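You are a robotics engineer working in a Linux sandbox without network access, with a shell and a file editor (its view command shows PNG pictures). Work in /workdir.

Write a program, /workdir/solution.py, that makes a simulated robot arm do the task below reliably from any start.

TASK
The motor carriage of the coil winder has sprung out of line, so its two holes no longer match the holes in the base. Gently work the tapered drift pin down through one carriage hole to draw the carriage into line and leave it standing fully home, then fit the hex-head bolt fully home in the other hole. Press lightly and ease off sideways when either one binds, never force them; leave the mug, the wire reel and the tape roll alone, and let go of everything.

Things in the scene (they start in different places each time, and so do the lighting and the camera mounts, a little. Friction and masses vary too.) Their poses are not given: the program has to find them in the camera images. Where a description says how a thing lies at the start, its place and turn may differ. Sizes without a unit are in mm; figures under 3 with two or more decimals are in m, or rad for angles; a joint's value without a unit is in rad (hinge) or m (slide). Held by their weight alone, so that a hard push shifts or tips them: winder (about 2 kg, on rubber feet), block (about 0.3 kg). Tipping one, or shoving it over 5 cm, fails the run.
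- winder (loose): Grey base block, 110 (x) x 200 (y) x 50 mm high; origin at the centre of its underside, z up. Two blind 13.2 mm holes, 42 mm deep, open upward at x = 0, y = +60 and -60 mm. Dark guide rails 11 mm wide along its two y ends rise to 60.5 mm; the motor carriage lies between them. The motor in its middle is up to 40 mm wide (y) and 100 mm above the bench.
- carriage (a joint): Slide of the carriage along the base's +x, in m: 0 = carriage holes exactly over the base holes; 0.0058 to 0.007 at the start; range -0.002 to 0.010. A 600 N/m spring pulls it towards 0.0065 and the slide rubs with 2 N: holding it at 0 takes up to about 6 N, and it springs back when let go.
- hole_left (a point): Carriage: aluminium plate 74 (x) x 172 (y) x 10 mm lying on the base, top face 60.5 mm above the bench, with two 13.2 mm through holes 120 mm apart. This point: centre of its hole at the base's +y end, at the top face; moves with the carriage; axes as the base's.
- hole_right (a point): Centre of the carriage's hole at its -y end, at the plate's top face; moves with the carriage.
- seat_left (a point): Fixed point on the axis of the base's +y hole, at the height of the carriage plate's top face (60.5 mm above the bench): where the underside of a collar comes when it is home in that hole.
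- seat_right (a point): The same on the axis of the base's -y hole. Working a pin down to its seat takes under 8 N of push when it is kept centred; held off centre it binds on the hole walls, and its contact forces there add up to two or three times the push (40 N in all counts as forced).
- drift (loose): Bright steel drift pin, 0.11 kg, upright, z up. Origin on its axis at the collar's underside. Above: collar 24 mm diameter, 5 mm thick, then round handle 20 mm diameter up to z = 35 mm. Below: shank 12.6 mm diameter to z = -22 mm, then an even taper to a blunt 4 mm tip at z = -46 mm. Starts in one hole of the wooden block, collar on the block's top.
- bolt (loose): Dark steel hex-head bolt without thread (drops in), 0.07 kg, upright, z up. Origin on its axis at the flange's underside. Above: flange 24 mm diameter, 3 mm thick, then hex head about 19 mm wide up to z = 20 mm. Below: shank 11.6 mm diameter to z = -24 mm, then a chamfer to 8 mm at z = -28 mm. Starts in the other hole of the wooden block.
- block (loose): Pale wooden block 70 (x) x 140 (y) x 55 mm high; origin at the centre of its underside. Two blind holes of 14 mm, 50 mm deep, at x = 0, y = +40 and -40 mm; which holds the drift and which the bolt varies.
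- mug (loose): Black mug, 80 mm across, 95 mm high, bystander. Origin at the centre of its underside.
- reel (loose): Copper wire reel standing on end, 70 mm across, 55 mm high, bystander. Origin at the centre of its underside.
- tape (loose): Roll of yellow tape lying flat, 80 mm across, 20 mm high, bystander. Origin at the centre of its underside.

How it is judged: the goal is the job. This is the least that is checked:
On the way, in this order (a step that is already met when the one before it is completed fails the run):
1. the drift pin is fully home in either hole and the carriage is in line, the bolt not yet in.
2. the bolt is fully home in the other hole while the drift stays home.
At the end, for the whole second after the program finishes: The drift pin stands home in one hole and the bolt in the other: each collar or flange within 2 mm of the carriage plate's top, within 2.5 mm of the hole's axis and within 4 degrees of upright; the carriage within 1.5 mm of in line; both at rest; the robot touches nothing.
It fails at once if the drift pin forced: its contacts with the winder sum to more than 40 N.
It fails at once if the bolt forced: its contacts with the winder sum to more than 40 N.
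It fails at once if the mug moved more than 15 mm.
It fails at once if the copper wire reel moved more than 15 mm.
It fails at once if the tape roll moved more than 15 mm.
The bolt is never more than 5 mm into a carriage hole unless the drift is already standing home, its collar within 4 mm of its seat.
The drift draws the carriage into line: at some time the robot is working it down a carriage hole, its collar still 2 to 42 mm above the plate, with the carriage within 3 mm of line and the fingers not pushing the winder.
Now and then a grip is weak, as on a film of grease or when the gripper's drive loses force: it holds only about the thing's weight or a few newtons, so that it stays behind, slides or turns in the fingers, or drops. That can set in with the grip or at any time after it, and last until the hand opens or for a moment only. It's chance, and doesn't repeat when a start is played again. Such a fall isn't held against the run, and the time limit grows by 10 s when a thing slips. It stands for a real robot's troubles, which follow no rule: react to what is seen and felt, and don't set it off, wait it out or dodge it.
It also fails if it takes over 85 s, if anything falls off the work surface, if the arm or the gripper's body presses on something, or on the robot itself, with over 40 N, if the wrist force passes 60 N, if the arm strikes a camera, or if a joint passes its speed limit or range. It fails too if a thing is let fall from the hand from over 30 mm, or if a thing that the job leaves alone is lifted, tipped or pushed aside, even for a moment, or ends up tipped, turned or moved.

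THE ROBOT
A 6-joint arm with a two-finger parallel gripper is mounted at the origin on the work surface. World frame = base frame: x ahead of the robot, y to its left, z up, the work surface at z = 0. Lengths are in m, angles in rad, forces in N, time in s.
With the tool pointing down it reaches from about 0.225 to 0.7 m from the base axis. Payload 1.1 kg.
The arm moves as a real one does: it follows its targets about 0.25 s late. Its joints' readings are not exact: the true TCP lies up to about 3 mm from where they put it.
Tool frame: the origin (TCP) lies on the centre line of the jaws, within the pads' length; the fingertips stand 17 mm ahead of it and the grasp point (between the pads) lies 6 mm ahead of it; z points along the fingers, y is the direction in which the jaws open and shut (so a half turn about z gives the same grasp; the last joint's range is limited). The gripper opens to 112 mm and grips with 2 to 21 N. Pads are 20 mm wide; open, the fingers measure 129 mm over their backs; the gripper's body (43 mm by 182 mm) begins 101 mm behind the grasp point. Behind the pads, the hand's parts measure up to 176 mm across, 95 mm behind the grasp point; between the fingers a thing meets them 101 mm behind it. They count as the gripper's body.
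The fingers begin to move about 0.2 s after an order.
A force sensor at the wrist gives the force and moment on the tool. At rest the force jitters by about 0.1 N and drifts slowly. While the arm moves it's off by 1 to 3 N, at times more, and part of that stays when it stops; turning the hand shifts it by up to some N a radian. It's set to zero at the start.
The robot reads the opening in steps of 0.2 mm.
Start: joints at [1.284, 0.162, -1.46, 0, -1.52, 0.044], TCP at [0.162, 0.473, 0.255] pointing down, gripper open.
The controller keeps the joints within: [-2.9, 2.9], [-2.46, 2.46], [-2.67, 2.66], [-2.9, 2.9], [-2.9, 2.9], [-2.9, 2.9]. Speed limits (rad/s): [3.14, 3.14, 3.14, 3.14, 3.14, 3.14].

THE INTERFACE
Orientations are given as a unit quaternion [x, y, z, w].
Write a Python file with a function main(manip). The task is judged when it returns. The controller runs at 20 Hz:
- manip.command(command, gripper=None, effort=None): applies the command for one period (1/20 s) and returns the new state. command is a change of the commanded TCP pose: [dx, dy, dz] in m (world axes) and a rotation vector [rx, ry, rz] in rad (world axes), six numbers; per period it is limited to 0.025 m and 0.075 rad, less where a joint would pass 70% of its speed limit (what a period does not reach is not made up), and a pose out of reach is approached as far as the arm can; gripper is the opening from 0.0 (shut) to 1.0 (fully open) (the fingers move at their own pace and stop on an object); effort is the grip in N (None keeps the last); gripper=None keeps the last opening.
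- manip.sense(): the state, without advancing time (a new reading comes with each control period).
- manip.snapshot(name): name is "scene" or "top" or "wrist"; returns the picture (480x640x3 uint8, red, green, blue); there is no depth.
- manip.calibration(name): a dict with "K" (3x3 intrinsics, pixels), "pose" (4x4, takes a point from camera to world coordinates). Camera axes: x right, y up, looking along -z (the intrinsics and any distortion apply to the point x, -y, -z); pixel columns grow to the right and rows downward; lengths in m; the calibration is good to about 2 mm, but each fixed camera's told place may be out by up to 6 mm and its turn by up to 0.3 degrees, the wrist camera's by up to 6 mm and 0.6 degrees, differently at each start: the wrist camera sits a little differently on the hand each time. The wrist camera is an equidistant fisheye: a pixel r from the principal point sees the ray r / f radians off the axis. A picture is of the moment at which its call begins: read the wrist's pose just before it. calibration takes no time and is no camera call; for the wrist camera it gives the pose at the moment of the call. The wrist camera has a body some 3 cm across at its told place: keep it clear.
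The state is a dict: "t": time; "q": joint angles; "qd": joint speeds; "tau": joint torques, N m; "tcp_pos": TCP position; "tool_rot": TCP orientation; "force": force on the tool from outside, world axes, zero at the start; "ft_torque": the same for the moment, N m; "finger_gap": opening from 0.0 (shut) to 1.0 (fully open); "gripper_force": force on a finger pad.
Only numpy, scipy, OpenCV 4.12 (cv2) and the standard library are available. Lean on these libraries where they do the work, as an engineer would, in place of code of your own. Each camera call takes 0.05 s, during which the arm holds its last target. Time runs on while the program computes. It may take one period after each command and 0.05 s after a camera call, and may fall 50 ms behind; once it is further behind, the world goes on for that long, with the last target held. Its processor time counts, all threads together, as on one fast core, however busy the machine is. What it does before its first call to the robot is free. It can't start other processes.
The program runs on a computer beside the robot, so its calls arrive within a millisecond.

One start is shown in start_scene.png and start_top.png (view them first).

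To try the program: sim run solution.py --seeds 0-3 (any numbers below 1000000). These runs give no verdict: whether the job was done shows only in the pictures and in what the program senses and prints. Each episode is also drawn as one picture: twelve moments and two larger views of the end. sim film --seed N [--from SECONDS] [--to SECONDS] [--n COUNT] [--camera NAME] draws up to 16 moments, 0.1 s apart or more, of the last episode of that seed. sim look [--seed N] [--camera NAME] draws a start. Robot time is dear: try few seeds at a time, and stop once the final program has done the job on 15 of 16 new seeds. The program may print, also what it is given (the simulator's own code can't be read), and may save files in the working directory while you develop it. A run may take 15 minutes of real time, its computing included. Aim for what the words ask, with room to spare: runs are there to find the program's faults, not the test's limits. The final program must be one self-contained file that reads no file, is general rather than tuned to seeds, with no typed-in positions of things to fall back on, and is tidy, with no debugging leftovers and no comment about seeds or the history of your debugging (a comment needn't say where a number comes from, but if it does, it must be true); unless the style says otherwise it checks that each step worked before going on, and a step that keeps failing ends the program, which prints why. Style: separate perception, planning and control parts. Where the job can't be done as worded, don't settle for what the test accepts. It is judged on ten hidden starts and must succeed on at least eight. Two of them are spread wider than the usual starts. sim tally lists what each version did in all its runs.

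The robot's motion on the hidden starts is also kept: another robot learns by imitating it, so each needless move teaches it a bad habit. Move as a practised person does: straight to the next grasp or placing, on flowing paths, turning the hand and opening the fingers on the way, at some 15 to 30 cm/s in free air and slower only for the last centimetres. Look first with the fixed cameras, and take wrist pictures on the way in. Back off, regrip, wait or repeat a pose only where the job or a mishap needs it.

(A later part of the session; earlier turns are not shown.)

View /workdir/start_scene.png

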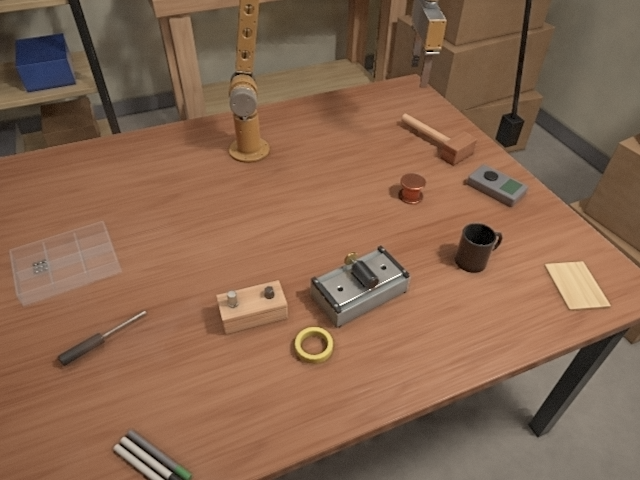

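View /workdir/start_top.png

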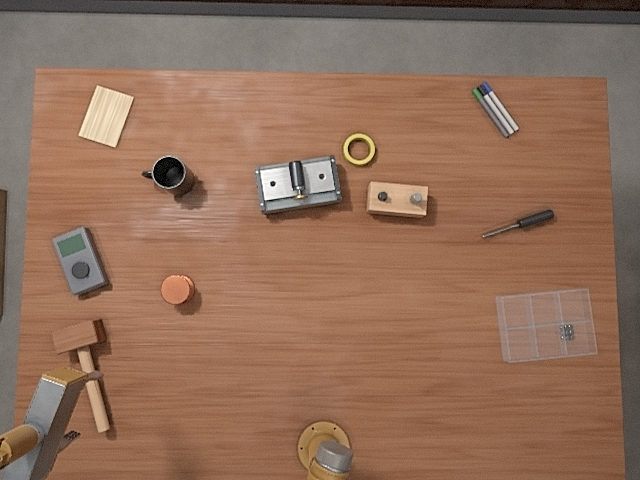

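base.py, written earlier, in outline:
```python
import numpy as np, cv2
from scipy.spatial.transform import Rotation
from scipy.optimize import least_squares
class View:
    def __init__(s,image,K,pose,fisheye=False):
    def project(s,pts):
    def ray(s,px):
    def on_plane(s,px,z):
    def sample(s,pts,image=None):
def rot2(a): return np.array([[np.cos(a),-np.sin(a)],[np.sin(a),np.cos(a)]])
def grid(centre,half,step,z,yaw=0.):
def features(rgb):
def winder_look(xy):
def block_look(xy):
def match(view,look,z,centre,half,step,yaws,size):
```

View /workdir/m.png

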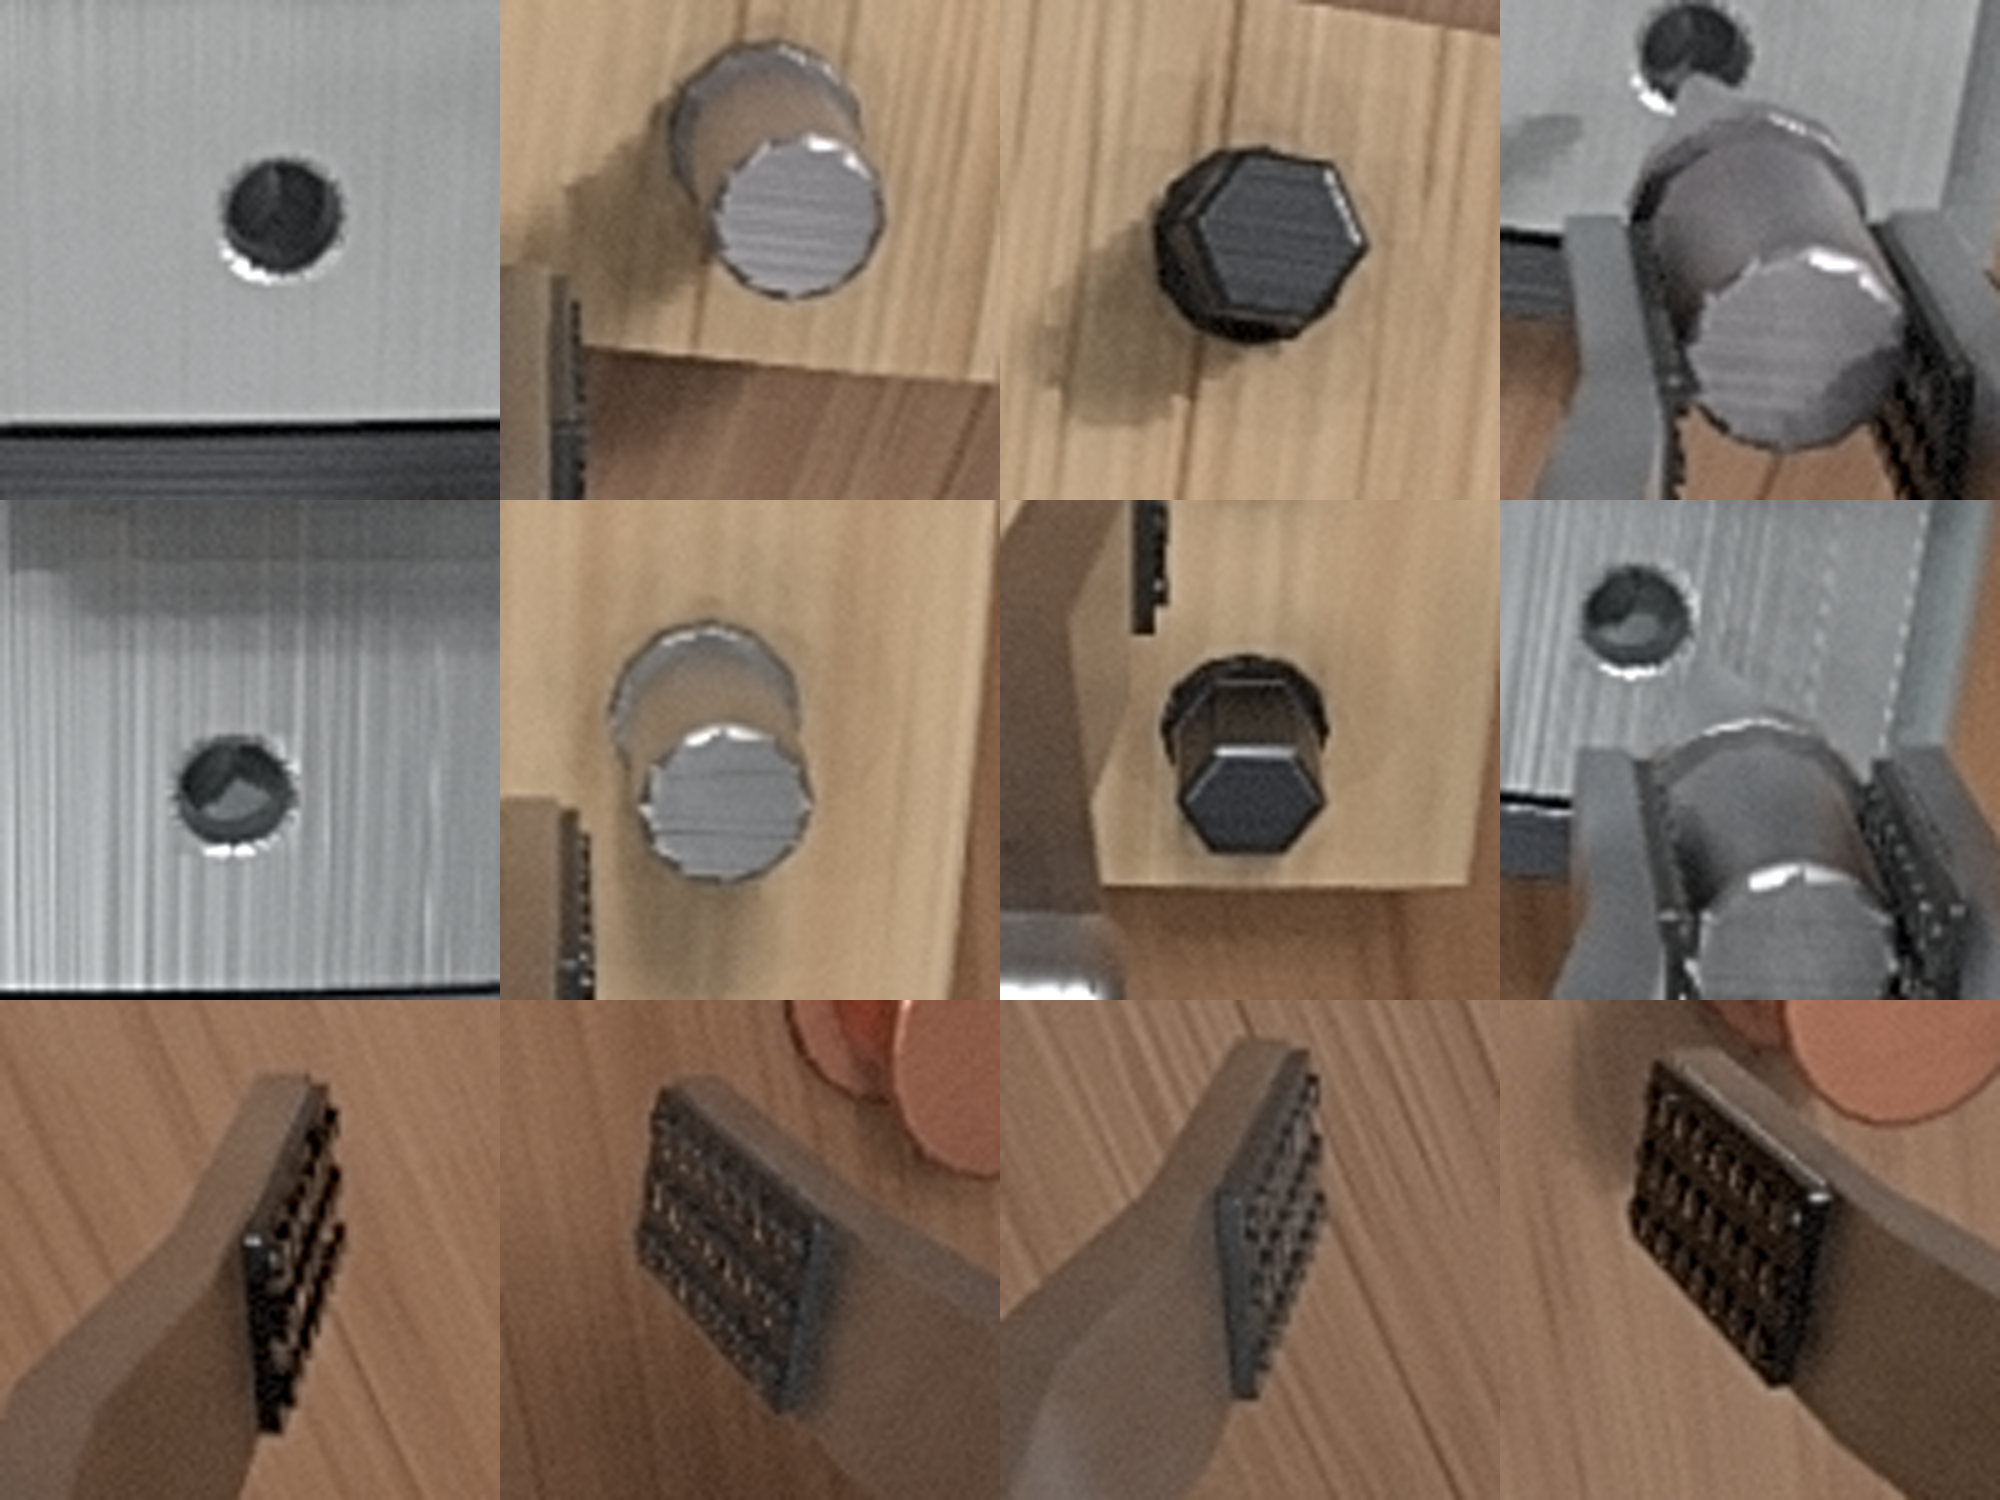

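```bash
cd /workdir; cat > t3.py <<'E'
from base import *
import pickle
np.set_printoptions(precision=2,suppress=True,linewidth=170)
def circle(c,r,n=36):
    a=np.arange(n)*2*np.pi/n; u=np.c_[np.cos(a),np.sin(a),0*a]; return c+r*u,u
def match_outline(view,pts,nrm,reach,sign):
    P=view.project(pts); N=view.project(pts+1e-4*nrm)-P; N/=np.linalg.norm(N,axis=1,keepdims=True)
    I=np.log(cv2.GaussianBlur(view.image,(0,0),.7).astype(np.float32).mean(2)+20)
    c=np.zeros(2)
    for r,st in((reach,1),(1,.125)):
        a=np.arange(-r,r+st/2,st); S=np.stack(np.meshgrid(a,a),-1).reshape(-1,1,2)+c
        f=lambda Q:cv2.remap(I,(Q+S).astype(np.float32),None,cv2.INTER_LINEAR)
        sc=np.tanh(sign*(f(P+N)-f(P-N))/.4).mean(1); c=S[sc.argmax(),0]
    return c,sc.max()
def T(s):
    M=np.eye(4);M[:3,:3]=Rotation.from_quat(s['tool_rot']).as_matrix();M[:3,3]=s['tcp_pos'];return M
out={}
for f in ('438','484'):
    L,P,(w,wy,b,by,d)=pickle.load(open(f'data/e_{f}.pkl','rb'))
    X0=np.linalg.inv(T(P[0][1]))@P[0][2]['pose']
    def model(w,wy,z,c,sx,sy,sz):
        m=np.array([[c,.06,0],[c,-.06,0]]+[[i*sx,j*sy,sz] for i in(1,-1) for j in(1,-1)])
        return np.c_[m[:,:2]@rot2(wy).T+w,m[:,2]+z]
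    obs=[]
    for tag,s,c,im in P[2:7]+P[13:14]:
        v=View(im,c['K'],c['pose'],True); M=model(w,wy,PLATE_Z,.0065,.04,.0945,.002)
        for k,p in enumerate(M):
            sh,sc=match_outline(v,*circle(p,.0066 if k<2 else .0035),22,1 if k<2 else -1)
            if sc>.6: obs.append((T(s),k,v.project(p)+sh))
            print(k,sh,round(sc,2),end='; ')
        print()
    def mount(p):
        X=X0.copy();X[:3,3]+=p[:3];X[:3,:3]=Rotation.from_rotvec(p[3:6]).as_matrix()@X0[:3,:3];return X
    def res(p):
        M=model(p[6:8],p[8],*p[9:])
        return np.r_[np.concatenate([View(None,c['K'],t@mount(p),True).project(M[k])-px for t,k,px in obs]),(p[9]-PLATE_Z)*1e4]
    r=least_squares(res,np.r_[np.zeros(6),w,wy,PLATE_Z,.0065,.04,.0945,.002],loss='soft_l1',x_scale=.001)
    print(r.x[:3]*1e3,np.degrees(r.x[3:6]),r.x[9:]*1e3,r.fun)
    out[f]=mount(r.x)
    # pads rectified on their planes
    ims=[]
    for y in(-.056,.056):
        v=View(P[2][3],c['K'],out[f],True)
        x,z=np.meshgrid(np.arange(-.02,.02,1e-4),np.arange(-.03,.03,1e-4))
        im=v.sample(np.dstack([x,0*x+y,z]))[:,:,::-1].copy()
        for k in range(0,600,100): im[k,:]=(0,255,0)
        for k in range(0,400,100): im[:,k]=(0,255,0)
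        ims.append(im)
    cv2.imwrite(f'pad{f}.png',np.hstack(ims))
pickle.dump((out,X0),open('data/mounts.pkl','wb'))
cv2.imwrite('m.png',np.hstack([cv2.imread(f'pad{f}.png') for f in out]))
E
python3 t3.py
```

View /workdir/m.png

```text
0 [ 2.88 -6.25] 0.96; 1 [ 3.12 -3.75] 0.92; 2 [ 4.12 -5.38] 0.92; 3 [ 4.88 -4.12] 0.87; 4 [ 2.62 -5.62] 0.91; 5 [ 2.75 -3.62] 0.89; 
0 [ 4.38 -8.25] 0.95; 1 [ 4.75 -4.25] 0.88; 2 [-6.88 -3.75] 0.69; 3 [ 6.75 -4.25] 0.87; 4 [-13.62  -1.  ] 0.54; 5 [ 3.5  -3.75] 0.89; 
0 [10.12 -3.25] 0.98; 1 [ 9.38 -1.62] 0.87; 2 [ 9.25 -1.62] 0.79; 3 [10.75  0.  ] 0.92; 4 [ 9.12 -2.62] 0.89; 5 [ 8.88 -2.  ] 0.88; 
0 [-3.   -6.75] 0.93; 1 [-0.12 -3.12] 0.86; 2 [-1.   -7.38] 0.94; 3 [ 1.88 -4.88] 0.86; 4 [-3.25 -5.25] 0.89; 5 [-0.62 -2.25] 0.89; 
0 [ 5.88 -7.88] 0.95; 1 [ 5.75 -4.12] 0.87; 2 [ 6.75 -6.25] 0.9; 3 [ 7.62 -3.62] 0.89; 4 [23.   11.12] 0.54; 5 [ 4.38 -3.62] 0.9; 
0 [ 5.12 -7.12] 0.96; 1 [ 5.   -4.25] 0.72; 2 [ 6.   -5.75] 0.9; 3 [-1.12 21.  ] 0.49; 4 [ 5.   -3.12] 0.65; 5 [ 4.12 -3.62] 0.86; 
[-0.66 -2.66  4.59] [-0.22  0.22 -0.14] [60.5   5.98 40.05 93.62  1.96] [ 0.15  0.18  0.2   0.23 -0.02  0.34 -0.06  0.31  0.08  0.24  0.02  0.16 -0.08  0.06 -0.06  0.   12.47 -2.91 -0.12 -0.06  0.04  0.01 -0.05 -0.18  0.13  0.2  -0.29  0.1
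 -0.06 -0.15  0.08 -0.06  0.2   0.04 -0.03  0.17  0.11 -0.28 -0.03  0.27 -0.2  -0.08  0.08 -0.04 -0.03 -0.13 -0.23  0.02 -0.12  0.07 -0.17  0.2  -0.12 -0.22  0.09 -0.09
 -0.09  0.08  0.05  0.39 -0.07  0.28 -0.48 -3.22  0.04 -0.07 -0.  ]
0 [-4.88  7.5 ] 0.91; 1 [-3.25  8.38] 0.89; 2 [-4.75  7.25] 0.91; 3 [-2.88  6.62] 0.85; 4 [-5.88  9.25] 0.88; 5 [-2.75  7.5 ] 0.89; 
0 [-6.5   9.38] 0.87; 1 [-4.25 10.75] 0.87; 2 [-5.75  8.38] 0.93; 3 [-3.62  8.12] 0.86; 4 [-7.75 10.88] 0.82; 5 [-3.75  9.12] 0.84; 
0 [-2.5  0.5] 0.95; 1 [-3.62  3.5 ] 0.84; 2 [-2.    0.88] 0.91; 3 [-1.25  2.62] 0.91; 4 [-4.25  0.38] 0.73; 5 [-2.75  2.88] 0.9; 
0 [-2.75 17.  ] 0.91; 1 [-0.5 15.5] 0.85; 2 [-3.5  16.25] 0.89; 3 [-1.75 13.75] 0.9; 4 [-1.75 18.5 ] 0.91; 5 [-1.   12.88] 0.84; 
0 [-6.5   7.88] 0.85; 1 [-4.5   9.62] 0.82; 2 [-5.38  6.88] 0.93; 3 [-3.62  7.25] 0.85; 4 [-8.    8.75] 0.89; 5 [-4.    8.25] 0.85; 
0 [-5.88  7.12] 0.91; 1 [-4.  9.] 0.85; 2 [-5.12  6.62] 0.93; 3 [-17.62   5.12] 0.4; 4 [-7.25  8.75] 0.83; 5 [-3.5   7.75] 0.88; 
[ 4.33 -3.62  2.13] [ 0.23 -0.11 -1.15] [60.5   6.54 39.87 93.27  2.58] [ 0.07 -0.04  0.03  0.05  0.09  0.13  0.21  0.02  0.07 -0.22  0.03 -0.07  0.15 -0.17 -0.14 -0.11 -0.01  0.16  0.01  0.24 -0.11 -0.    0.1   0.06 -0.13  0.1   0.19 -0.06
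 -0.1  -0.   -0.08  0.   -0.16 -0.03 -0.08  0.28 -0.06 -0.15 -0.21  0.11  0.22  0.31 -0.01 -0.05 -0.16  0.07  0.13  0.11  0.21 -0.28 -0.18 -0.12 -0.19  0.16  0.04  0.09
 -0.08  0.22  0.11  0.04  0.21 -0.12 -0.15 -0.29 -0.04  0.03  0.03 -0.38  0.02 -0.09 -0.  ]
```

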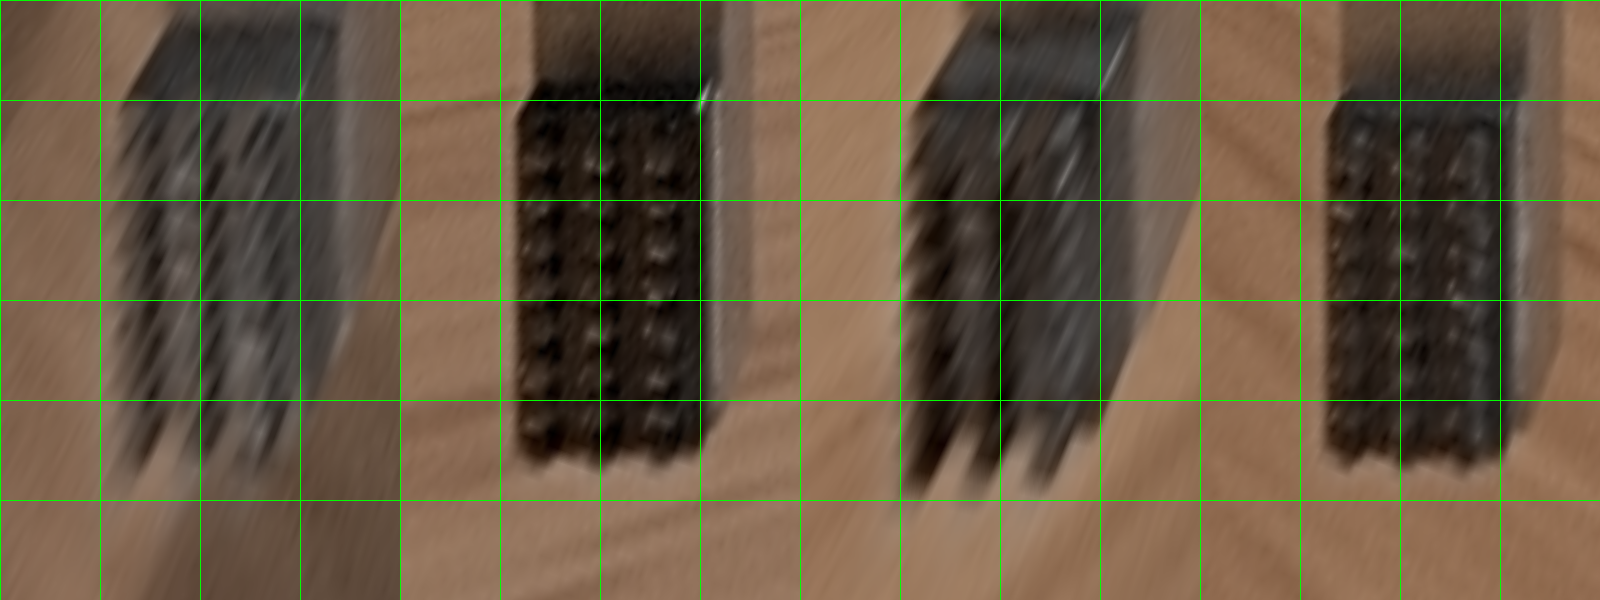

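```bash
cd /workdir; cat > a_head.py <<'E'
"""Draw the coil winder's carriage into line with the drift pin, then fit the bolt.

The overhead camera finds the winder and the block. The wrist camera, whose seat on
the hand is measured from the finger pads, refines each target on the way in and
watches the pin in the fingers. The pins go down under force control.

Units are m, rad, N and s. The file has three parts: perception, planning, control.
"""
from dataclasses import dataclass

import cv2
import numpy as np
from scipy.optimize import least_squares
from scipy.spatial.transform import Rotation

cv2.setNumThreads(1)

UP = np.array([0.0, 0.0, 1.0])
FINGERTIP = 0.017           # ahead of the TCP
FULL_OPENING = 0.112

PLATE_Z = 0.0605
PLATE_THICKNESS = 0.0105
HOLE_Y = 0.060
HOLE_RADIUS = 0.0066
CARRIAGE_REST = 0.0065
SCREWS = np.array([[x, y, 0.002] for x in (0.040, -0.040) for y in (0.0935, -0.0935)])
SCREW_RADIUS = 0.0035
BLOCK_Z = 0.055
BLOCK_HOLE_Y = 0.040
COLLAR_RADIUS = 0.012


@dataclass(frozen=True)
class Pin:
    """A pin's shape; heights count from the underside of its collar or flange."""
    name: str
    top: float
    collar: float
    length: float           # below the collar
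    width: float            # where it is gripped
    hexagonal: bool

    @property
    def grip_height(self):
        """Height of the TCP that puts the fingertips just above the collar."""
        return self.collar + 0.003 + FINGERTIP


DRIFT = Pin("drift", 0.035, 0.005, 0.046, 0.020, False)
BOLT = Pin("bolt", 0.020, 0.003, 0.028, 0.019, True)


class Failure(Exception):
    """A step that keeps failing; it ends the program."""


def turn(yaw):
    """Rotation matrix about the vertical."""
    return Rotation.from_rotvec(yaw * UP).as_matrix()


def wrap(angle, period):
    return (angle + period / 2) % period - period / 2


def unit(v):
    return v / np.maximum(np.linalg.norm(v, axis=-1, keepdims=True), 1e-12)


def transform(pose, points):
    return points @ pose[:3, :3].T + pose[:3, 3]


def make_pose(rotation, position):
    pose = np.eye(4)
    pose[:3, :3], pose[:3, 3] = rotation, position
    return pose


E
cat > b_perc.py <<'E'
# --------------------------------------------------------------------------------------
# Perception
# --------------------------------------------------------------------------------------

@dataclass
class View:
    """A picture with the camera that took it."""
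    image: np.ndarray
    K: np.ndarray
    pose: np.ndarray
    fisheye: bool

    def project(self, points):
        p = (points - self.pose[:3, 3]) @ self.pose[:3, :3] * [1, -1, -1]
        if self.fisheye:
            r = np.maximum(np.hypot(p[..., 0], p[..., 1]), 1e-9)
            scale = np.arctan2(r, p[..., 2]) / r
        else:
            scale = 1 / p[..., 2]
        return p[..., :2] * scale[..., None] * self.K[0, 0] + self.K[:2, 2]

    def sample(self, image, points):
        return lookup(image, self.project(points))

    @cached_property
    def tones(self):
        """Log colours, in which an edge has the same step in light and in shade."""
        return np.log(cv2.GaussianBlur(self.image.astype(np.float32), (0, 0), 0.7) + 20)


def lookup(image, pixels):
    return cv2.remap(image, pixels.astype(np.float32), None, cv2.INTER_LINEAR,
                     borderMode=cv2.BORDER_REPLICATE)


@dataclass
class Winder:
    """The base's centre at the height of the plate, its heading and the carriage's slide."""
    centre: np.ndarray
    yaw: float
    slide: float = CARRIAGE_REST

    @property
    def x_axis(self):
        return turn(self.yaw)[:, 0]

    def place(self, points):
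        return self.centre + np.asarray(points) @ turn(self.yaw).T

    def seat(self, side):
        return self.place([0, side * HOLE_Y, 0])

    def hole(self, side):
        return self.place([self.slide, side * HOLE_Y, 0])

    def marks(self):
        return np.vstack([self.hole(1), self.hole(-1), self.place(SCREWS)])


# Overhead camera: templates matched against a plan view of the bench.

def plan_grid(centre, half_size, step, yaw=0.0):
    x, y = (np.arange(-round(h / step), round(h / step) + 1) * step for h in half_size)
    x, y = np.meshgrid(x, y, indexing="ij")
    return np.dstack([x, y, 0 * x]) @ turn(yaw).T + centre


def colour_features(image):
    """Brightness, warmth and yellowness, scaled to like contrast."""
    r, g, b = cv2.split(image.astype(np.float32) + 8)
    total = r + g + b
    return cv2.merge([np.log(total), 6 * (r - b) / total, 30 * (g - (r + b) / 2) / total])


def winder_template(x, y):
    y = np.abs(y)
    base = (np.abs(x) < 0.055) & (y < 0.1)
    light = np.where(base, -0.1, 0.0)
    light[(np.abs(x - CARRIAGE_REST) < 0.037) & (y < 0.086)] = 0.5      # plate
    light[base & (y > 0.088)] = -0.7                                    # rails
    light[(np.abs(x - 0.022) < 0.033) & (y < 0.016)] = -0.9             # motor
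    light[np.hypot(x - CARRIAGE_REST, y - HOLE_Y) < HOLE_RADIUS] = -1.2
    return np.dstack([light, -1.0 * base, 0 * light])


def block_template(x, y):
    y = np.abs(y)
    wood = (np.abs(x) < 0.035) & (y < 0.07)
    pin = np.hypot(x, y - BLOCK_HOLE_Y) < COLLAR_RADIUS
    return np.dstack([np.where(pin, -0.5, 0.3 * wood), -1.0 * pin,
                      np.where(pin, -0.2, 0.6 * wood)])


def match_plan(view, template, radius, centre, half_size, step, yaws):
    """Best (score, position, yaw) of a template in a patch of a level plane."""
    points = plan_grid(centre, half_size, step)
    blurred = cv2.GaussianBlur(view.image, (0, 0), step / 0.006)
    plan = colour_features(view.sample(blurred, points))
    n = 2 * round(radius / step) + 1
    matches = []
    for yaw in yaws:
        local = plan_grid(np.zeros(3), (radius, radius), step / 2, -yaw)
        patch = template(local[..., 0], local[..., 1]).astype(np.float32)
        patch = cv2.resize(patch, (n, n), interpolation=cv2.INTER_AREA)
        _, score, _, (j, i) = cv2.minMaxLoc(cv2.matchTemplate(plan, patch, cv2.TM_CCOEFF_NORMED))
        matches.append((score, points[i + n // 2, j + n // 2], yaw))
    return max(matches, key=lambda match: match[0])


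def find_on_bench(view, name, template, radius, height):
    """Position and yaw of a thing anywhere in the arm's reach."""
    _, centre, yaw = match_plan(view, template, radius, np.array([0.42, 0.0, height]),
                                (0.42, 0.66), 0.008, np.radians(np.arange(0, 180, 12)))
    yaws = yaw + np.radians(np.arange(-9, 10, 3))
    score, centre, yaw = match_plan(view, template, radius, centre, (radius + 0.021,) * 2,
                                    0.003, np.r_[yaws, yaws + np.pi])
    if score < 0.4:
        raise Failure(f"the overhead camera does not see the {name}")
    return centre, yaw


def survey(view):
    """The winder, and where each pin stands in the block."""
    winder = Winder(*find_on_bench(view, "winder", winder_template, 0.12, PLATE_Z))
    centre, yaw = find_on_bench(view, "block", block_template, 0.087, BLOCK_Z)
    spots = [centre + side * BLOCK_HOLE_Y * turn(yaw)[:, 1] for side in (1, -1)]
    spots.sort(key=lambda spot: np.median(
        view.sample(view.image, plan_grid(spot + BOLT.top * UP, (0.005, 0.005), 0.001))))
    return winder, {BOLT: spots[0], DRIFT: spots[1]}


# Wrist camera: outlines of known shape matched against edges.

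def circle(centre, radius, count=36):
    """Points of a level circle and their outward normals."""
    angle = np.arange(count) * 2 * np.pi / count
    normals = np.c_[np.cos(angle), np.sin(angle), 0 * angle]
    return centre + radius * normals, normals


def hexagon(centre, width, yaw):
    """Points of a level hexagon with a flat facing yaw, and their outward normals."""
    normals = np.repeat(circle(0, 1, 6)[1], 6, axis=0) @ turn(yaw).T
    along = np.tile(np.linspace(-0.22, 0.22, 6), 6)[:, None] * np.cross(UP, normals)
    return centre + width * (normals / 2 + along), normals


def pin_outline(pin, towards_camera, yaw):
    """Rim of an upright pin's top and the part of its collar's rim facing the camera."""
    if pin.hexagonal:
        top, top_normals = hexagon(pin.top * UP, pin.width, yaw)
    else:
        top, top_normals = circle(pin.top * UP, pin.width / 2)
    rim, rim_normals = circle(pin.collar / 2 * UP, COLLAR_RADIUS, 48)
    seen = rim_normals[:, :2] @ unit(towards_camera[:2]) > 0.1
    return np.vstack([top, rim[seen]]), np.vstack([top_normals, rim_normals[seen]])


def project_outline(view, points, normals):
    pixels = view.project(points)
    return pixels, unit(view.project(points + 1e-4 * normals) - pixels)


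def edge_score(view, pixels, normals, polarity):
    """How well each of a stack of outlines lies on edges, up to 1.

    Polarity is 1 for a dark inside, -1 for a bright inside and 0 for either.
    """
    step = lookup(view.tones, pixels + normals) - lookup(view.tones, pixels - normals)
    step = np.abs(step) if polarity == 0 else polarity * step
    return np.tanh(step @ np.full(3, 1 / 3, np.float32) / 0.35).mean(axis=1)


def match_outline(view, pixels, normals, reach, polarity):
    """The image shift, up to reach pixels, that best lays an outline on edges; its score."""
    shift = np.zeros(2)
    for span, step in ((reach, 1.25), (1.0, 0.25)):
        axis = np.arange(-span, span + step / 2, step)
        shifts = shift + np.stack(np.meshgrid(axis, axis), -1).reshape(-1, 2)
        scores = edge_score(view, pixels + shifts[:, None], normals, polarity)
        shift = shifts[scores.argmax()]
    return shift, scores.max()


def pad_outline(view, side):
    """Middle, silhouette and normals in the picture of a pad of the fully open hand."""
    corners = np.array([[x, side * y, z] for x in (-0.0092, 0.0092)
                        for y in (0.0566, 0.0590) for z in (-0.0182, 0.0168)])
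    hull = cv2.convexHull(view.project(corners).astype(np.float32))[:, 0].astype(float)
    pixels, normals = [], []
    for a, b in zip(hull, np.roll(hull, -1, axis=0)):
        points = np.linspace(a, b, int(np.linalg.norm(b - a) / 2) + 3)[1:-1]
        pixels.append(points)
        normals.append(np.tile(unit((b - a)[::-1] * [1, -1]), (len(points), 1)))
    return corners.mean(axis=0), np.vstack(pixels), np.vstack(normals)


def measure_mount(image, K, told):
    """The wrist camera's pose in the tool frame, from where it sees the open pads."""
    def corrected(p):
        return make_pose(told[:3, :3] @ turn(p[3]), told[:3, 3] + p[:3])

    view = View(image, K, told, True)
    for reach in (24, 2.5):
        middles, seen = [], []
        for side in (1, -1):
            middle, pixels, normals = pad_outline(view, side)
            shift, score = match_outline(view, pixels, normals, reach, 1)
            if score < 0.25:
                raise Failure("the wrist camera does not see the finger pads")
            middles.append(middle)
            seen.append(view.project(middle) + shift)
        fit = least_squares(lambda p: (View(image, K, corrected(p), True)
                                       .project(np.array(middles)) - seen).ravel(), np.zeros(4))
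        view.pose = corrected(fit.x)
    return view.pose


def locate_winder(view, guess, covered=()):
    """Refine the winder from its holes and rail screws; None if too few are seen.

    covered lists the sides whose holes have a pin in them.
    """
    kinds = [(HOLE_RADIUS, 1)] * 2 + [(SCREW_RADIUS, -1)] * 4
    marks = guess.marks()
    expected = view.project(marks)
    found, seen = [], []
    for k, (radius, polarity) in enumerate(kinds):
        in_frame = np.all((expected[k] > 0) & (expected[k] < view.image.shape[1::-1]))
        if in_frame and not (k < 2 and (1, -1)[k] in covered):
            outline = project_outline(view, *circle(marks[k], radius, 24))
            shift, score = match_outline(view, *outline, 25, polarity)
            if score > 0.6:
                found.append(k)
                seen.append(expected[k] + shift)

    def moved(p):
        return Winder(guess.centre + p[:3], guess.yaw + p[3], guess.slide + p[4])

    def residuals(p):
        misses = view.project(moved(p).marks()[found]) - seen
        return np.r_[misses.ravel(), p[2] / 0.008, p[4] / 0.008]

    while len(found) >= 3:
        fit = least_squares(residuals, np.zeros(5), x_scale=0.001, method="lm")
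        misses = np.linalg.norm(fit.fun[:-2].reshape(-1, 2), axis=1)
        if misses.max() < 0.9:
            return moved(fit.x)
        del found[misses.argmax()], seen[misses.argmax()]
    return None


def spot_pin(view, pin, guess, reach):
    """Pixel of an upright pin's top, the yaw of its flats and the match's score."""
    def match(yaw, shift, span):
        points, normals = pin_outline(pin, view.pose[:3, 3] - guess, yaw)
        pixels, normals = project_outline(view, points + guess, normals)
        more, score = match_outline(view, pixels + shift, normals, span, 0)
        return score, shift + more, yaw

    def best(yaws, shift, span):
        return max((match(yaw, shift, span) for yaw in yaws), key=lambda m: m[0])

    if pin.hexagonal:
        _, shift, yaw = best(np.radians([0, 20, 40]), np.zeros(2), reach)
        score, shift, yaw = best(yaw + np.radians(np.arange(-30, 30, 4)), shift, 2.5)
    else:
        score, shift, yaw = match(0.0, np.zeros(2), reach)
    return view.project(guess + pin.top * UP) + shift, yaw, score


def locate_pins(view, guesses, reach):
    """Refine upright pins: {pin: (origin, yaw of flats)} for those that are seen.

    When both are seen in the block, their spacing also gives their height.
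    """
    spots = {pin: spot_pin(view, pin, guess, reach) for pin, guess in guesses.items()}
    pins = [pin for pin, spot in spots.items() if spot[2] > 0.35]
    if not pins:
        return {}

    def origins(p):
        shifts = np.c_[p[1:].reshape(-1, 2), np.full(len(pins), p[0])]
        return np.array([guesses[pin] for pin in pins]) + shifts

    def residuals(p):
        at = origins(p)
        misses = [view.project(a + pin.top * UP) - spots[pin][0] for a, pin in zip(at, pins)]
        spacing = np.linalg.norm(at[0] - at[-1]) - 2 * BLOCK_HOLE_Y if len(pins) == 2 else 0
        return np.r_[np.ravel(misses), spacing / 0.0008, p[0] / 0.002]

    fit = least_squares(residuals, np.zeros(1 + 2 * len(pins)), x_scale=0.001, method="lm")
    return {pin: (origin, spots[pin][1]) for pin, origin in zip(pins, origins(fit.x))}


E
sed -i 's/^from dataclasses import dataclass/from dataclasses import dataclass\nfrom functools import cached_property/' a_head.py
cat a_head.py b_perc.py > per.py
cat > t4.py <<'E'
from per import *
import pickle,glob,time
np.set_printoptions(precision=2,suppress=True,linewidth=170)
def T(s): return make_pose(Rotation.from_quat(s['tool_rot']).as_matrix(),s['tcp_pos'])
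true,X0=pickle.load(open('data/mounts.pkl','rb'))
O=[]
for f in sorted(glob.glob('data/d0*')):
    s,d=pickle.load(open(f,'rb')); t=time.process_time()
    im,c=d['wrist']; X=measure_mount(im,c['K'],X0); t1=time.process_time()
    w,p=survey(View(d['top'][0],d['top'][1]['K'],d['top'][1]['pose'],False))
    print((X-X0)[:3,3]*1e3,Rotation.from_matrix(X[:3,:3]@X0[:3,:3].T).as_rotvec(degrees=True),t1-t,time.process_time()-t1,w,p[DRIFT])
    v=View(im,c['K'],X,True); o=cv2.resize(im,None,fx=4,fy=4,interpolation=cv2.INTER_CUBIC)
    for sd in(1,-1):
        m,px,n=pad_outline(v,sd)
        for q in px: cv2.circle(o,tuple(np.int32(q*4+2)),1,(0,255,0),-1)
        x,y=np.int32(v.project(m)*4); O.append(o[y-170:y+170,x-120:x+120,::-1])
cv2.imwrite('m.png',np.vstack([np.hstack(O[:8]),np.hstack(O[8:])]))
for f in true:
    L,P,_=pickle.load(open(f'data/e_{f}.pkl','rb'))
    K=P[0][2]['K']; X=measure_mount(P[0][3],K,X0); print((true[f]-X0)[:3,3]*1e3,(X-X0)[:3,3]*1e3)
    w,p=survey(View(P[1][3],P[1][2]['K'],P[1][2]['pose'],False))
    for tag,s,c,im in P[2:14]:
      for M in (X,true[f]):
        v=View(im,K,T(s)@M,True); t=time.process_time()
        if tag in('w','rot') or im is P[13][3]:
            r=locate_winder(v,w); print(r.centre*1e3,round(r.yaw,4),round(r.slide*1e3,2),end=' | ')
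        elif tag=='b':
            r=locate_pins(v,p,25); print([(a*1e3,round(np.degrees(b)%60)) for a,b in r.values()],[round(spot_pin(v,k,p[k],25)[2].item(),2) for k in p],end=' | ')
      print(round(time.process_time()-t,3))
E
python3 t4.py
```

View /workdir/m.png

```text
[ 3.83 -3.51  3.08] [-0.07 -0.    0.28] 0.038260042000000105 0.19575392599999986 Winder(centre=array([0.62, 0.03, 0.06]), yaw=np.float64(5.969026041820607), slide=0.0065) [ 0.62 -0.29  0.06]
[ 0.31 -2.08  3.66] [ 0.02  0.   -0.09] 0.023558882000000114 0.14923273399999992 Winder(centre=array([0.44, 0.08, 0.06]), yaw=np.float64(0.15707963267948966), slide=0.0065) [ 0.45 -0.24  0.06]
[ 4.56 -3.71  1.73] [ 0.21  0.   -0.82] 0.019734719000000123 0.14715382599999982 Winder(centre=array([0.48, 0.15, 0.06]), yaw=np.float64(6.021385919380437), slide=0.0065) [ 0.5  -0.12  0.06]
[2.78 2.28 2.32] [-0.05 -0.    0.21] 0.027251314999999998 0.16269719100000013 Winder(centre=array([0.56, 0.06, 0.06]), yaw=np.float64(0.5235987755982989), slide=0.0065) [ 0.53 -0.32  0.06]
[-1.11 -2.08 -2.51] [-0.03 -0.    0.11] 0.018813827000000005 0.1411245590000001 Winder(centre=array([0.62, 0.19, 0.06]), yaw=np.float64(6.021385919380437), slide=0.0065) [ 0.55 -0.06  0.06]
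[-3.98 -3.83 -0.41] [ 0.12  0.   -0.47] 0.018272728999999988 0.14284192900000026 Winder(centre=array([0.66, 0.08, 0.06]), yaw=np.float64(-0.10471975511965978), slide=0.0065) [ 0.62 -0.25  0.06]
[ 0.68 -3.66  6.06] [-0.04 -0.    0.17] 0.01837308999999987 0.14415859100000006 Winder(centre=array([0.52, 0.04, 0.06]), yaw=np.float64(0.0), slide=0.0065) [ 0.51 -0.28  0.06]
[ 0.65 -0.32  2.93] [-0.04 -0.    0.14] 0.01889820699999989 0.1465912180000002 Winder(centre=array([0.5 , 0.18, 0.06]), yaw=np.float64(-0.15707963267948966), slide=0.0065) [ 0.49 -0.19  0.06]
[-0.68 -2.67  4.58] [ 0.31 -2.08  3.66]
[437.48  90.31  61.63] 0.178 5.85 | [438.04  90.61  60.91] 0.1787 5.86 | 0.017
[437.66  90.43  61.88] 0.1794 6.04 | [438.02  90.47  60.95] 0.1797 6.07 | 0.017
[437.91  89.96  61.35] 0.1788 5.98 | [438.02  90.34  60.95] 0.1785 5.97 | 0.017
[437.92  90.7   61.97] 0.1781 5.9 | [438.2   90.44  60.87] 0.1786 5.94 | 0.016
[437.68  90.36  61.77] 0.1786 6.07 | [438.07  90.46  60.95] 0.1791 6.02 | 0.014
[(array([ 429.09, -153.55,   55.16]), 34), (array([ 444.42, -232.14,   55.16]), 0)] [0.72, 0.41] | [(array([ 429.4 , -153.37,   54.95]), 34), (array([ 444.68, -231.87,   54.95]), 0)] [0.72, 0.39] | 0.051
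[(array([ 429.21, -153.37,   55.1 ]), 38), (array([ 444.53, -231.93,   55.1 ]), 0)] [0.72, 0.39] | [(array([ 429.53, -153.36,   54.91]), 38), (array([ 444.68, -231.88,   54.91]), 0)] [0.7, 0.36] | 0.05
[(array([ 429.17, -153.38,   55.31]), 42), (array([ 444.63, -231.98,   55.31]), 0)] [0.69, 0.38] | [(array([ 429.7 , -153.63,   54.92]), 34), (array([ 444.87, -232.15,   54.92]), 0)] [0.67, 0.36] | 0.05
[(array([ 429.25, -153.43,   55.47]), 38), (array([ 444.99, -232.01,   55.47]), 0)] [0.7, 0.39] | [(array([ 429.76, -153.63,   55.02]), 50), (array([ 445.12, -232.14,   55.02]), 0)] [0.66, 0.39] | 0.05
0.0
0.0
[437.66  90.23  61.53] 0.1784 6.01 | [438.13  90.52  60.78] 0.1786 5.9 | 0.017
[ 4.33 -3.62  2.13] [ 4.56 -3.71  1.73]
[476.19 152.73  60.76] 6.0283 6.51 | [476.12 152.05  60.37] 6.0338 6.56 | 0.018
[476.23 152.7   60.76] 6.0282 6.59 | [476.16 152.07  60.5 ] 6.0337 6.47 | 0.015
[476.08 152.38  60.91] 6.0276 6.39 | [476.31 152.1   60.5 ] 6.0332 6.41 | 0.014
[476.59 152.69  60.8 ] 6.0286 6.6 | [476.07 152.02  60.54] 6.0337 6.67 | 0.015
[476.23 152.57  60.73] 6.028 6.41 | [476.17 151.94  60.41] 6.0341 6.51 | 0.015
[(array([ 480.99, -200.81,   55.  ]), 22)] [0.83, 0.33] | [(array([ 481.87, -201.42,   55.  ]), 22)] [0.83, 0.33] | 0.05
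[(array([ 481.19, -200.73,   55.07]), 18), (array([ 495.55, -122.  ,   55.07]), 0)] [0.85, 0.36] | [(array([ 481.96, -201.34,   55.05]), 18), (array([ 495.79, -122.52,   55.05]), 0)] [0.85, 0.35] | 0.05
[(array([ 481.14, -200.84,   54.95]), 18), (array([ 495.63, -122.18,   54.95]), 0)] [0.85, 0.41] | [(array([ 481.84, -201.28,   55.05]), 18), (array([ 495.96, -122.51,   55.05]), 0)] [0.84, 0.41] | 0.05
[(array([ 481.23, -200.85,   54.77]), 18), (array([ 495.59, -122.23,   54.77]), 0)] [0.79, 0.42] | [(array([ 482.03, -201.28,   54.74]), 18), (array([ 496.01, -122.6 ,   54.74]), 0)] [0.78, 0.42] | 0.049
0.0
0.0
[476.24 152.51  60.75] 6.0288 6.44 | [476.19 151.89  60.47] 6.034 6.46 | 0.016
```

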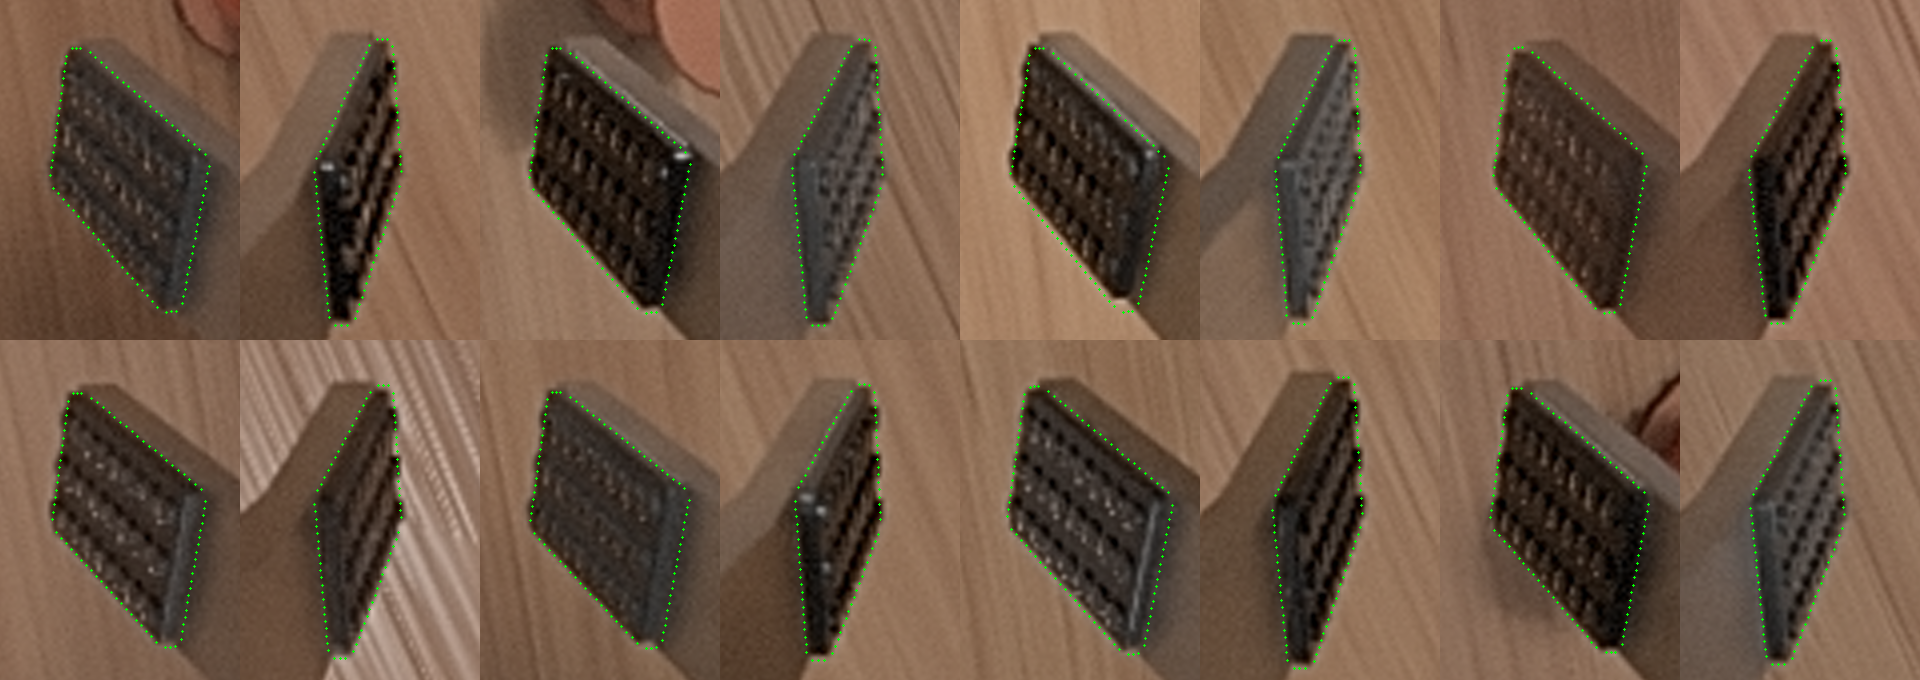

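```bash
cd /workdir; cat > t5.py <<'E'
import per
from per import *
import pickle,glob,time
from scipy.signal import lfilter
np.set_printoptions(precision=2,suppress=True,linewidth=200)
def T(s): return make_pose(Rotation.from_quat(s['tool_rot']).as_matrix(),s['tcp_pos'])
true,X0=pickle.load(open('data/mounts.pkl','rb'))
def mk(cw,sat):
  def edge_score(view, pixels, normals, polarity):
    step = lookup(view.tones, pixels + normals) - lookup(view.tones, pixels - normals)
    l=step@np.full(3,1/3,np.float32); c=step[...,0]-step[...,2]
    return np.tanh(np.hypot(l,cw*c)/sat).mean(1)
  return edge_score
for f in true:
    L,P,_=pickle.load(open(f'data/e_{f}.pkl','rb')); K=P[0][2]['K']
    w,p=survey(View(P[1][3],P[1][2]['K'],P[1][2]['pose'],False))
    V=[View(im,K,T(s)@true[f],True) for tag,s,c,im in P[7:11]]
    per.edge_score=mk(0,.35)
    g={k:v[0] for k,v in locate_pins(V[2],p,25).items()}
    for cw in (0,1,2):
      per.edge_score=mk(cw,.35)
      for wd in (.018,.019,.020):
        row=[]
        for v in V:
            D=Pin('d',.035,.005,.046,wd,False)
            pts,n=pin_outline(D,v.pose[:3,3]-g[DRIFT],0); px,n=project_outline(v,pts+g[DRIFT],n)
            a=np.arange(-25,25.1,1); S=np.stack(np.meshgrid(a,a),-1).reshape(-1,2); sc=per.edge_score(v,px+S[:,None],n,0)
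            b=S[sc.argmax()]; row+=[sc.max(),sc[np.linalg.norm(S-b,axis=1)>4].max()]
        r2=[]
        for v in V:
            _,y,sc=spot_pin(v,Pin('b',.02,.003,.028,wd-.001,True),g[BOLT],5); r2+=[np.degrees(y)%60,sc]
        print(f,cw,wd,np.array(row),np.array(r2))
# lag
t=np.array([s['t'] for _,_,s in L]); C=np.array([p for p,_,_ in L]); S=np.array([s['tcp_pos'] for _,_,s in L])
tt=np.arange(t[0],t[-1],.01); Cc=C[np.searchsorted(t,tt+1e-6).clip(0,len(t)-1)]
def res(p):
    a=np.exp(-.01/p[1]); y=lfilter([1-a],[1,-a],Cc-Cc[0],axis=0)+Cc[0]
    return (np.array([np.interp(t-p[0],tt,y[:,k]) for k in range(3)]).T+p[2:]-S).ravel()*1e3
r=least_squares(res,[.1,.15,0,0,0]); print(r.x*1e3,r.fun.std(),np.abs(r.fun).max())
E
python3 t5.py
```

```text
Traceback (most recent call last):
  File "/workdir/t5.py", line 26, in <module>
    pts,n=pin_outline(D,v.pose[:3,3]-g[DRIFT],0); px,n=project_outline(v,pts+g[DRIFT],n)
                                     ~^^^^^^^
KeyError: Pin(name='drift', top=0.035, collar=0.005, length=0.046, width=0.02, hexagonal=False)
```

```bash
cd /workdir; sed -i 's/per.edge_score=mk(0,.35)/per.edge_score=mk(1,.35)/' t5.py; python3 t5.py
```

```text
438 0 0.018 [0.46 0.29 0.48 0.31 0.51 0.33 0.53 0.34] [42.    0.78 42.    0.79 42.    0.81 38.    0.83]
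438 0 0.019 [0.45 0.29 0.45 0.31 0.4  0.33 0.41 0.37] [42.    0.74 42.    0.74 42.    0.75 42.    0.8 ]
438 0 0.02 [0.37 0.29 0.34 0.31 0.33 0.29 0.35 0.35] [34.    0.71 38.    0.7  42.    0.65 22.    0.65]
438 1 0.018 [0.55 0.33 0.55 0.37 0.57 0.39 0.6  0.41] [42.    0.8  42.    0.81 42.    0.82 38.    0.84]
438 1 0.019 [0.52 0.34 0.52 0.37 0.51 0.39 0.51 0.43] [42.    0.76 42.    0.76 42.    0.77 42.    0.81]
438 1 0.02 [0.44 0.33 0.42 0.36 0.41 0.38 0.44 0.42] [34.    0.73 38.    0.71 18.    0.67 58.    0.67]
438 2 0.018 [0.67 0.43 0.67 0.47 0.68 0.49 0.7  0.52] [42.    0.83 42.    0.84 42.    0.85 42.    0.86]
438 2 0.019 [0.64 0.43 0.63 0.46 0.63 0.48 0.66 0.5 ] [42.    0.8  42.    0.79 42.    0.79 42.    0.83]
438 2 0.02 [0.56 0.4  0.55 0.44 0.54 0.48 0.58 0.52] [34.    0.77 38.    0.74 18.    0.71 22.    0.7 ]
484 0 0.018 [0.43 0.24 0.46 0.27 0.53 0.28 0.54 0.3 ] [22.    0.8  22.    0.86 18.    0.85 22.    0.85]
484 0 0.019 [0.4  0.24 0.42 0.27 0.44 0.28 0.51 0.31] [18.    0.84 22.    0.87 18.    0.87 18.    0.85]
484 0 0.02 [0.32 0.25 0.34 0.26 0.36 0.29 0.37 0.32] [18.    0.82 18.    0.84 18.    0.84 18.    0.77]
484 1 0.018 [0.51 0.32 0.54 0.32 0.59 0.35 0.6  0.38] [22.    0.83 22.    0.89 18.    0.89 22.    0.87]
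484 1 0.019 [0.49 0.32 0.51 0.34 0.53 0.36 0.57 0.39] [18.    0.86 18.    0.89 18.    0.9  18.    0.87]
484 1 0.02 [0.42 0.29 0.43 0.32 0.45 0.35 0.45 0.39] [22.    0.83 18.    0.86 18.    0.86 18.    0.8 ]
484 2 0.018 [0.65 0.42 0.67 0.45 0.7  0.47 0.69 0.49] [22.    0.87 22.    0.92 18.    0.92 22.    0.91]
484 2 0.019 [0.63 0.4  0.64 0.41 0.65 0.49 0.66 0.51] [22.    0.88 18.    0.92 18.    0.93 18.    0.9 ]
484 2 0.02 [0.58 0.42 0.58 0.42 0.59 0.45 0.58 0.5 ] [22.    0.85 18.    0.88 18.    0.88 18.    0.85]
[147.13 124.17   0.42  -0.91   0.2 ] 0.746110010772542 3.6737459418616085
```

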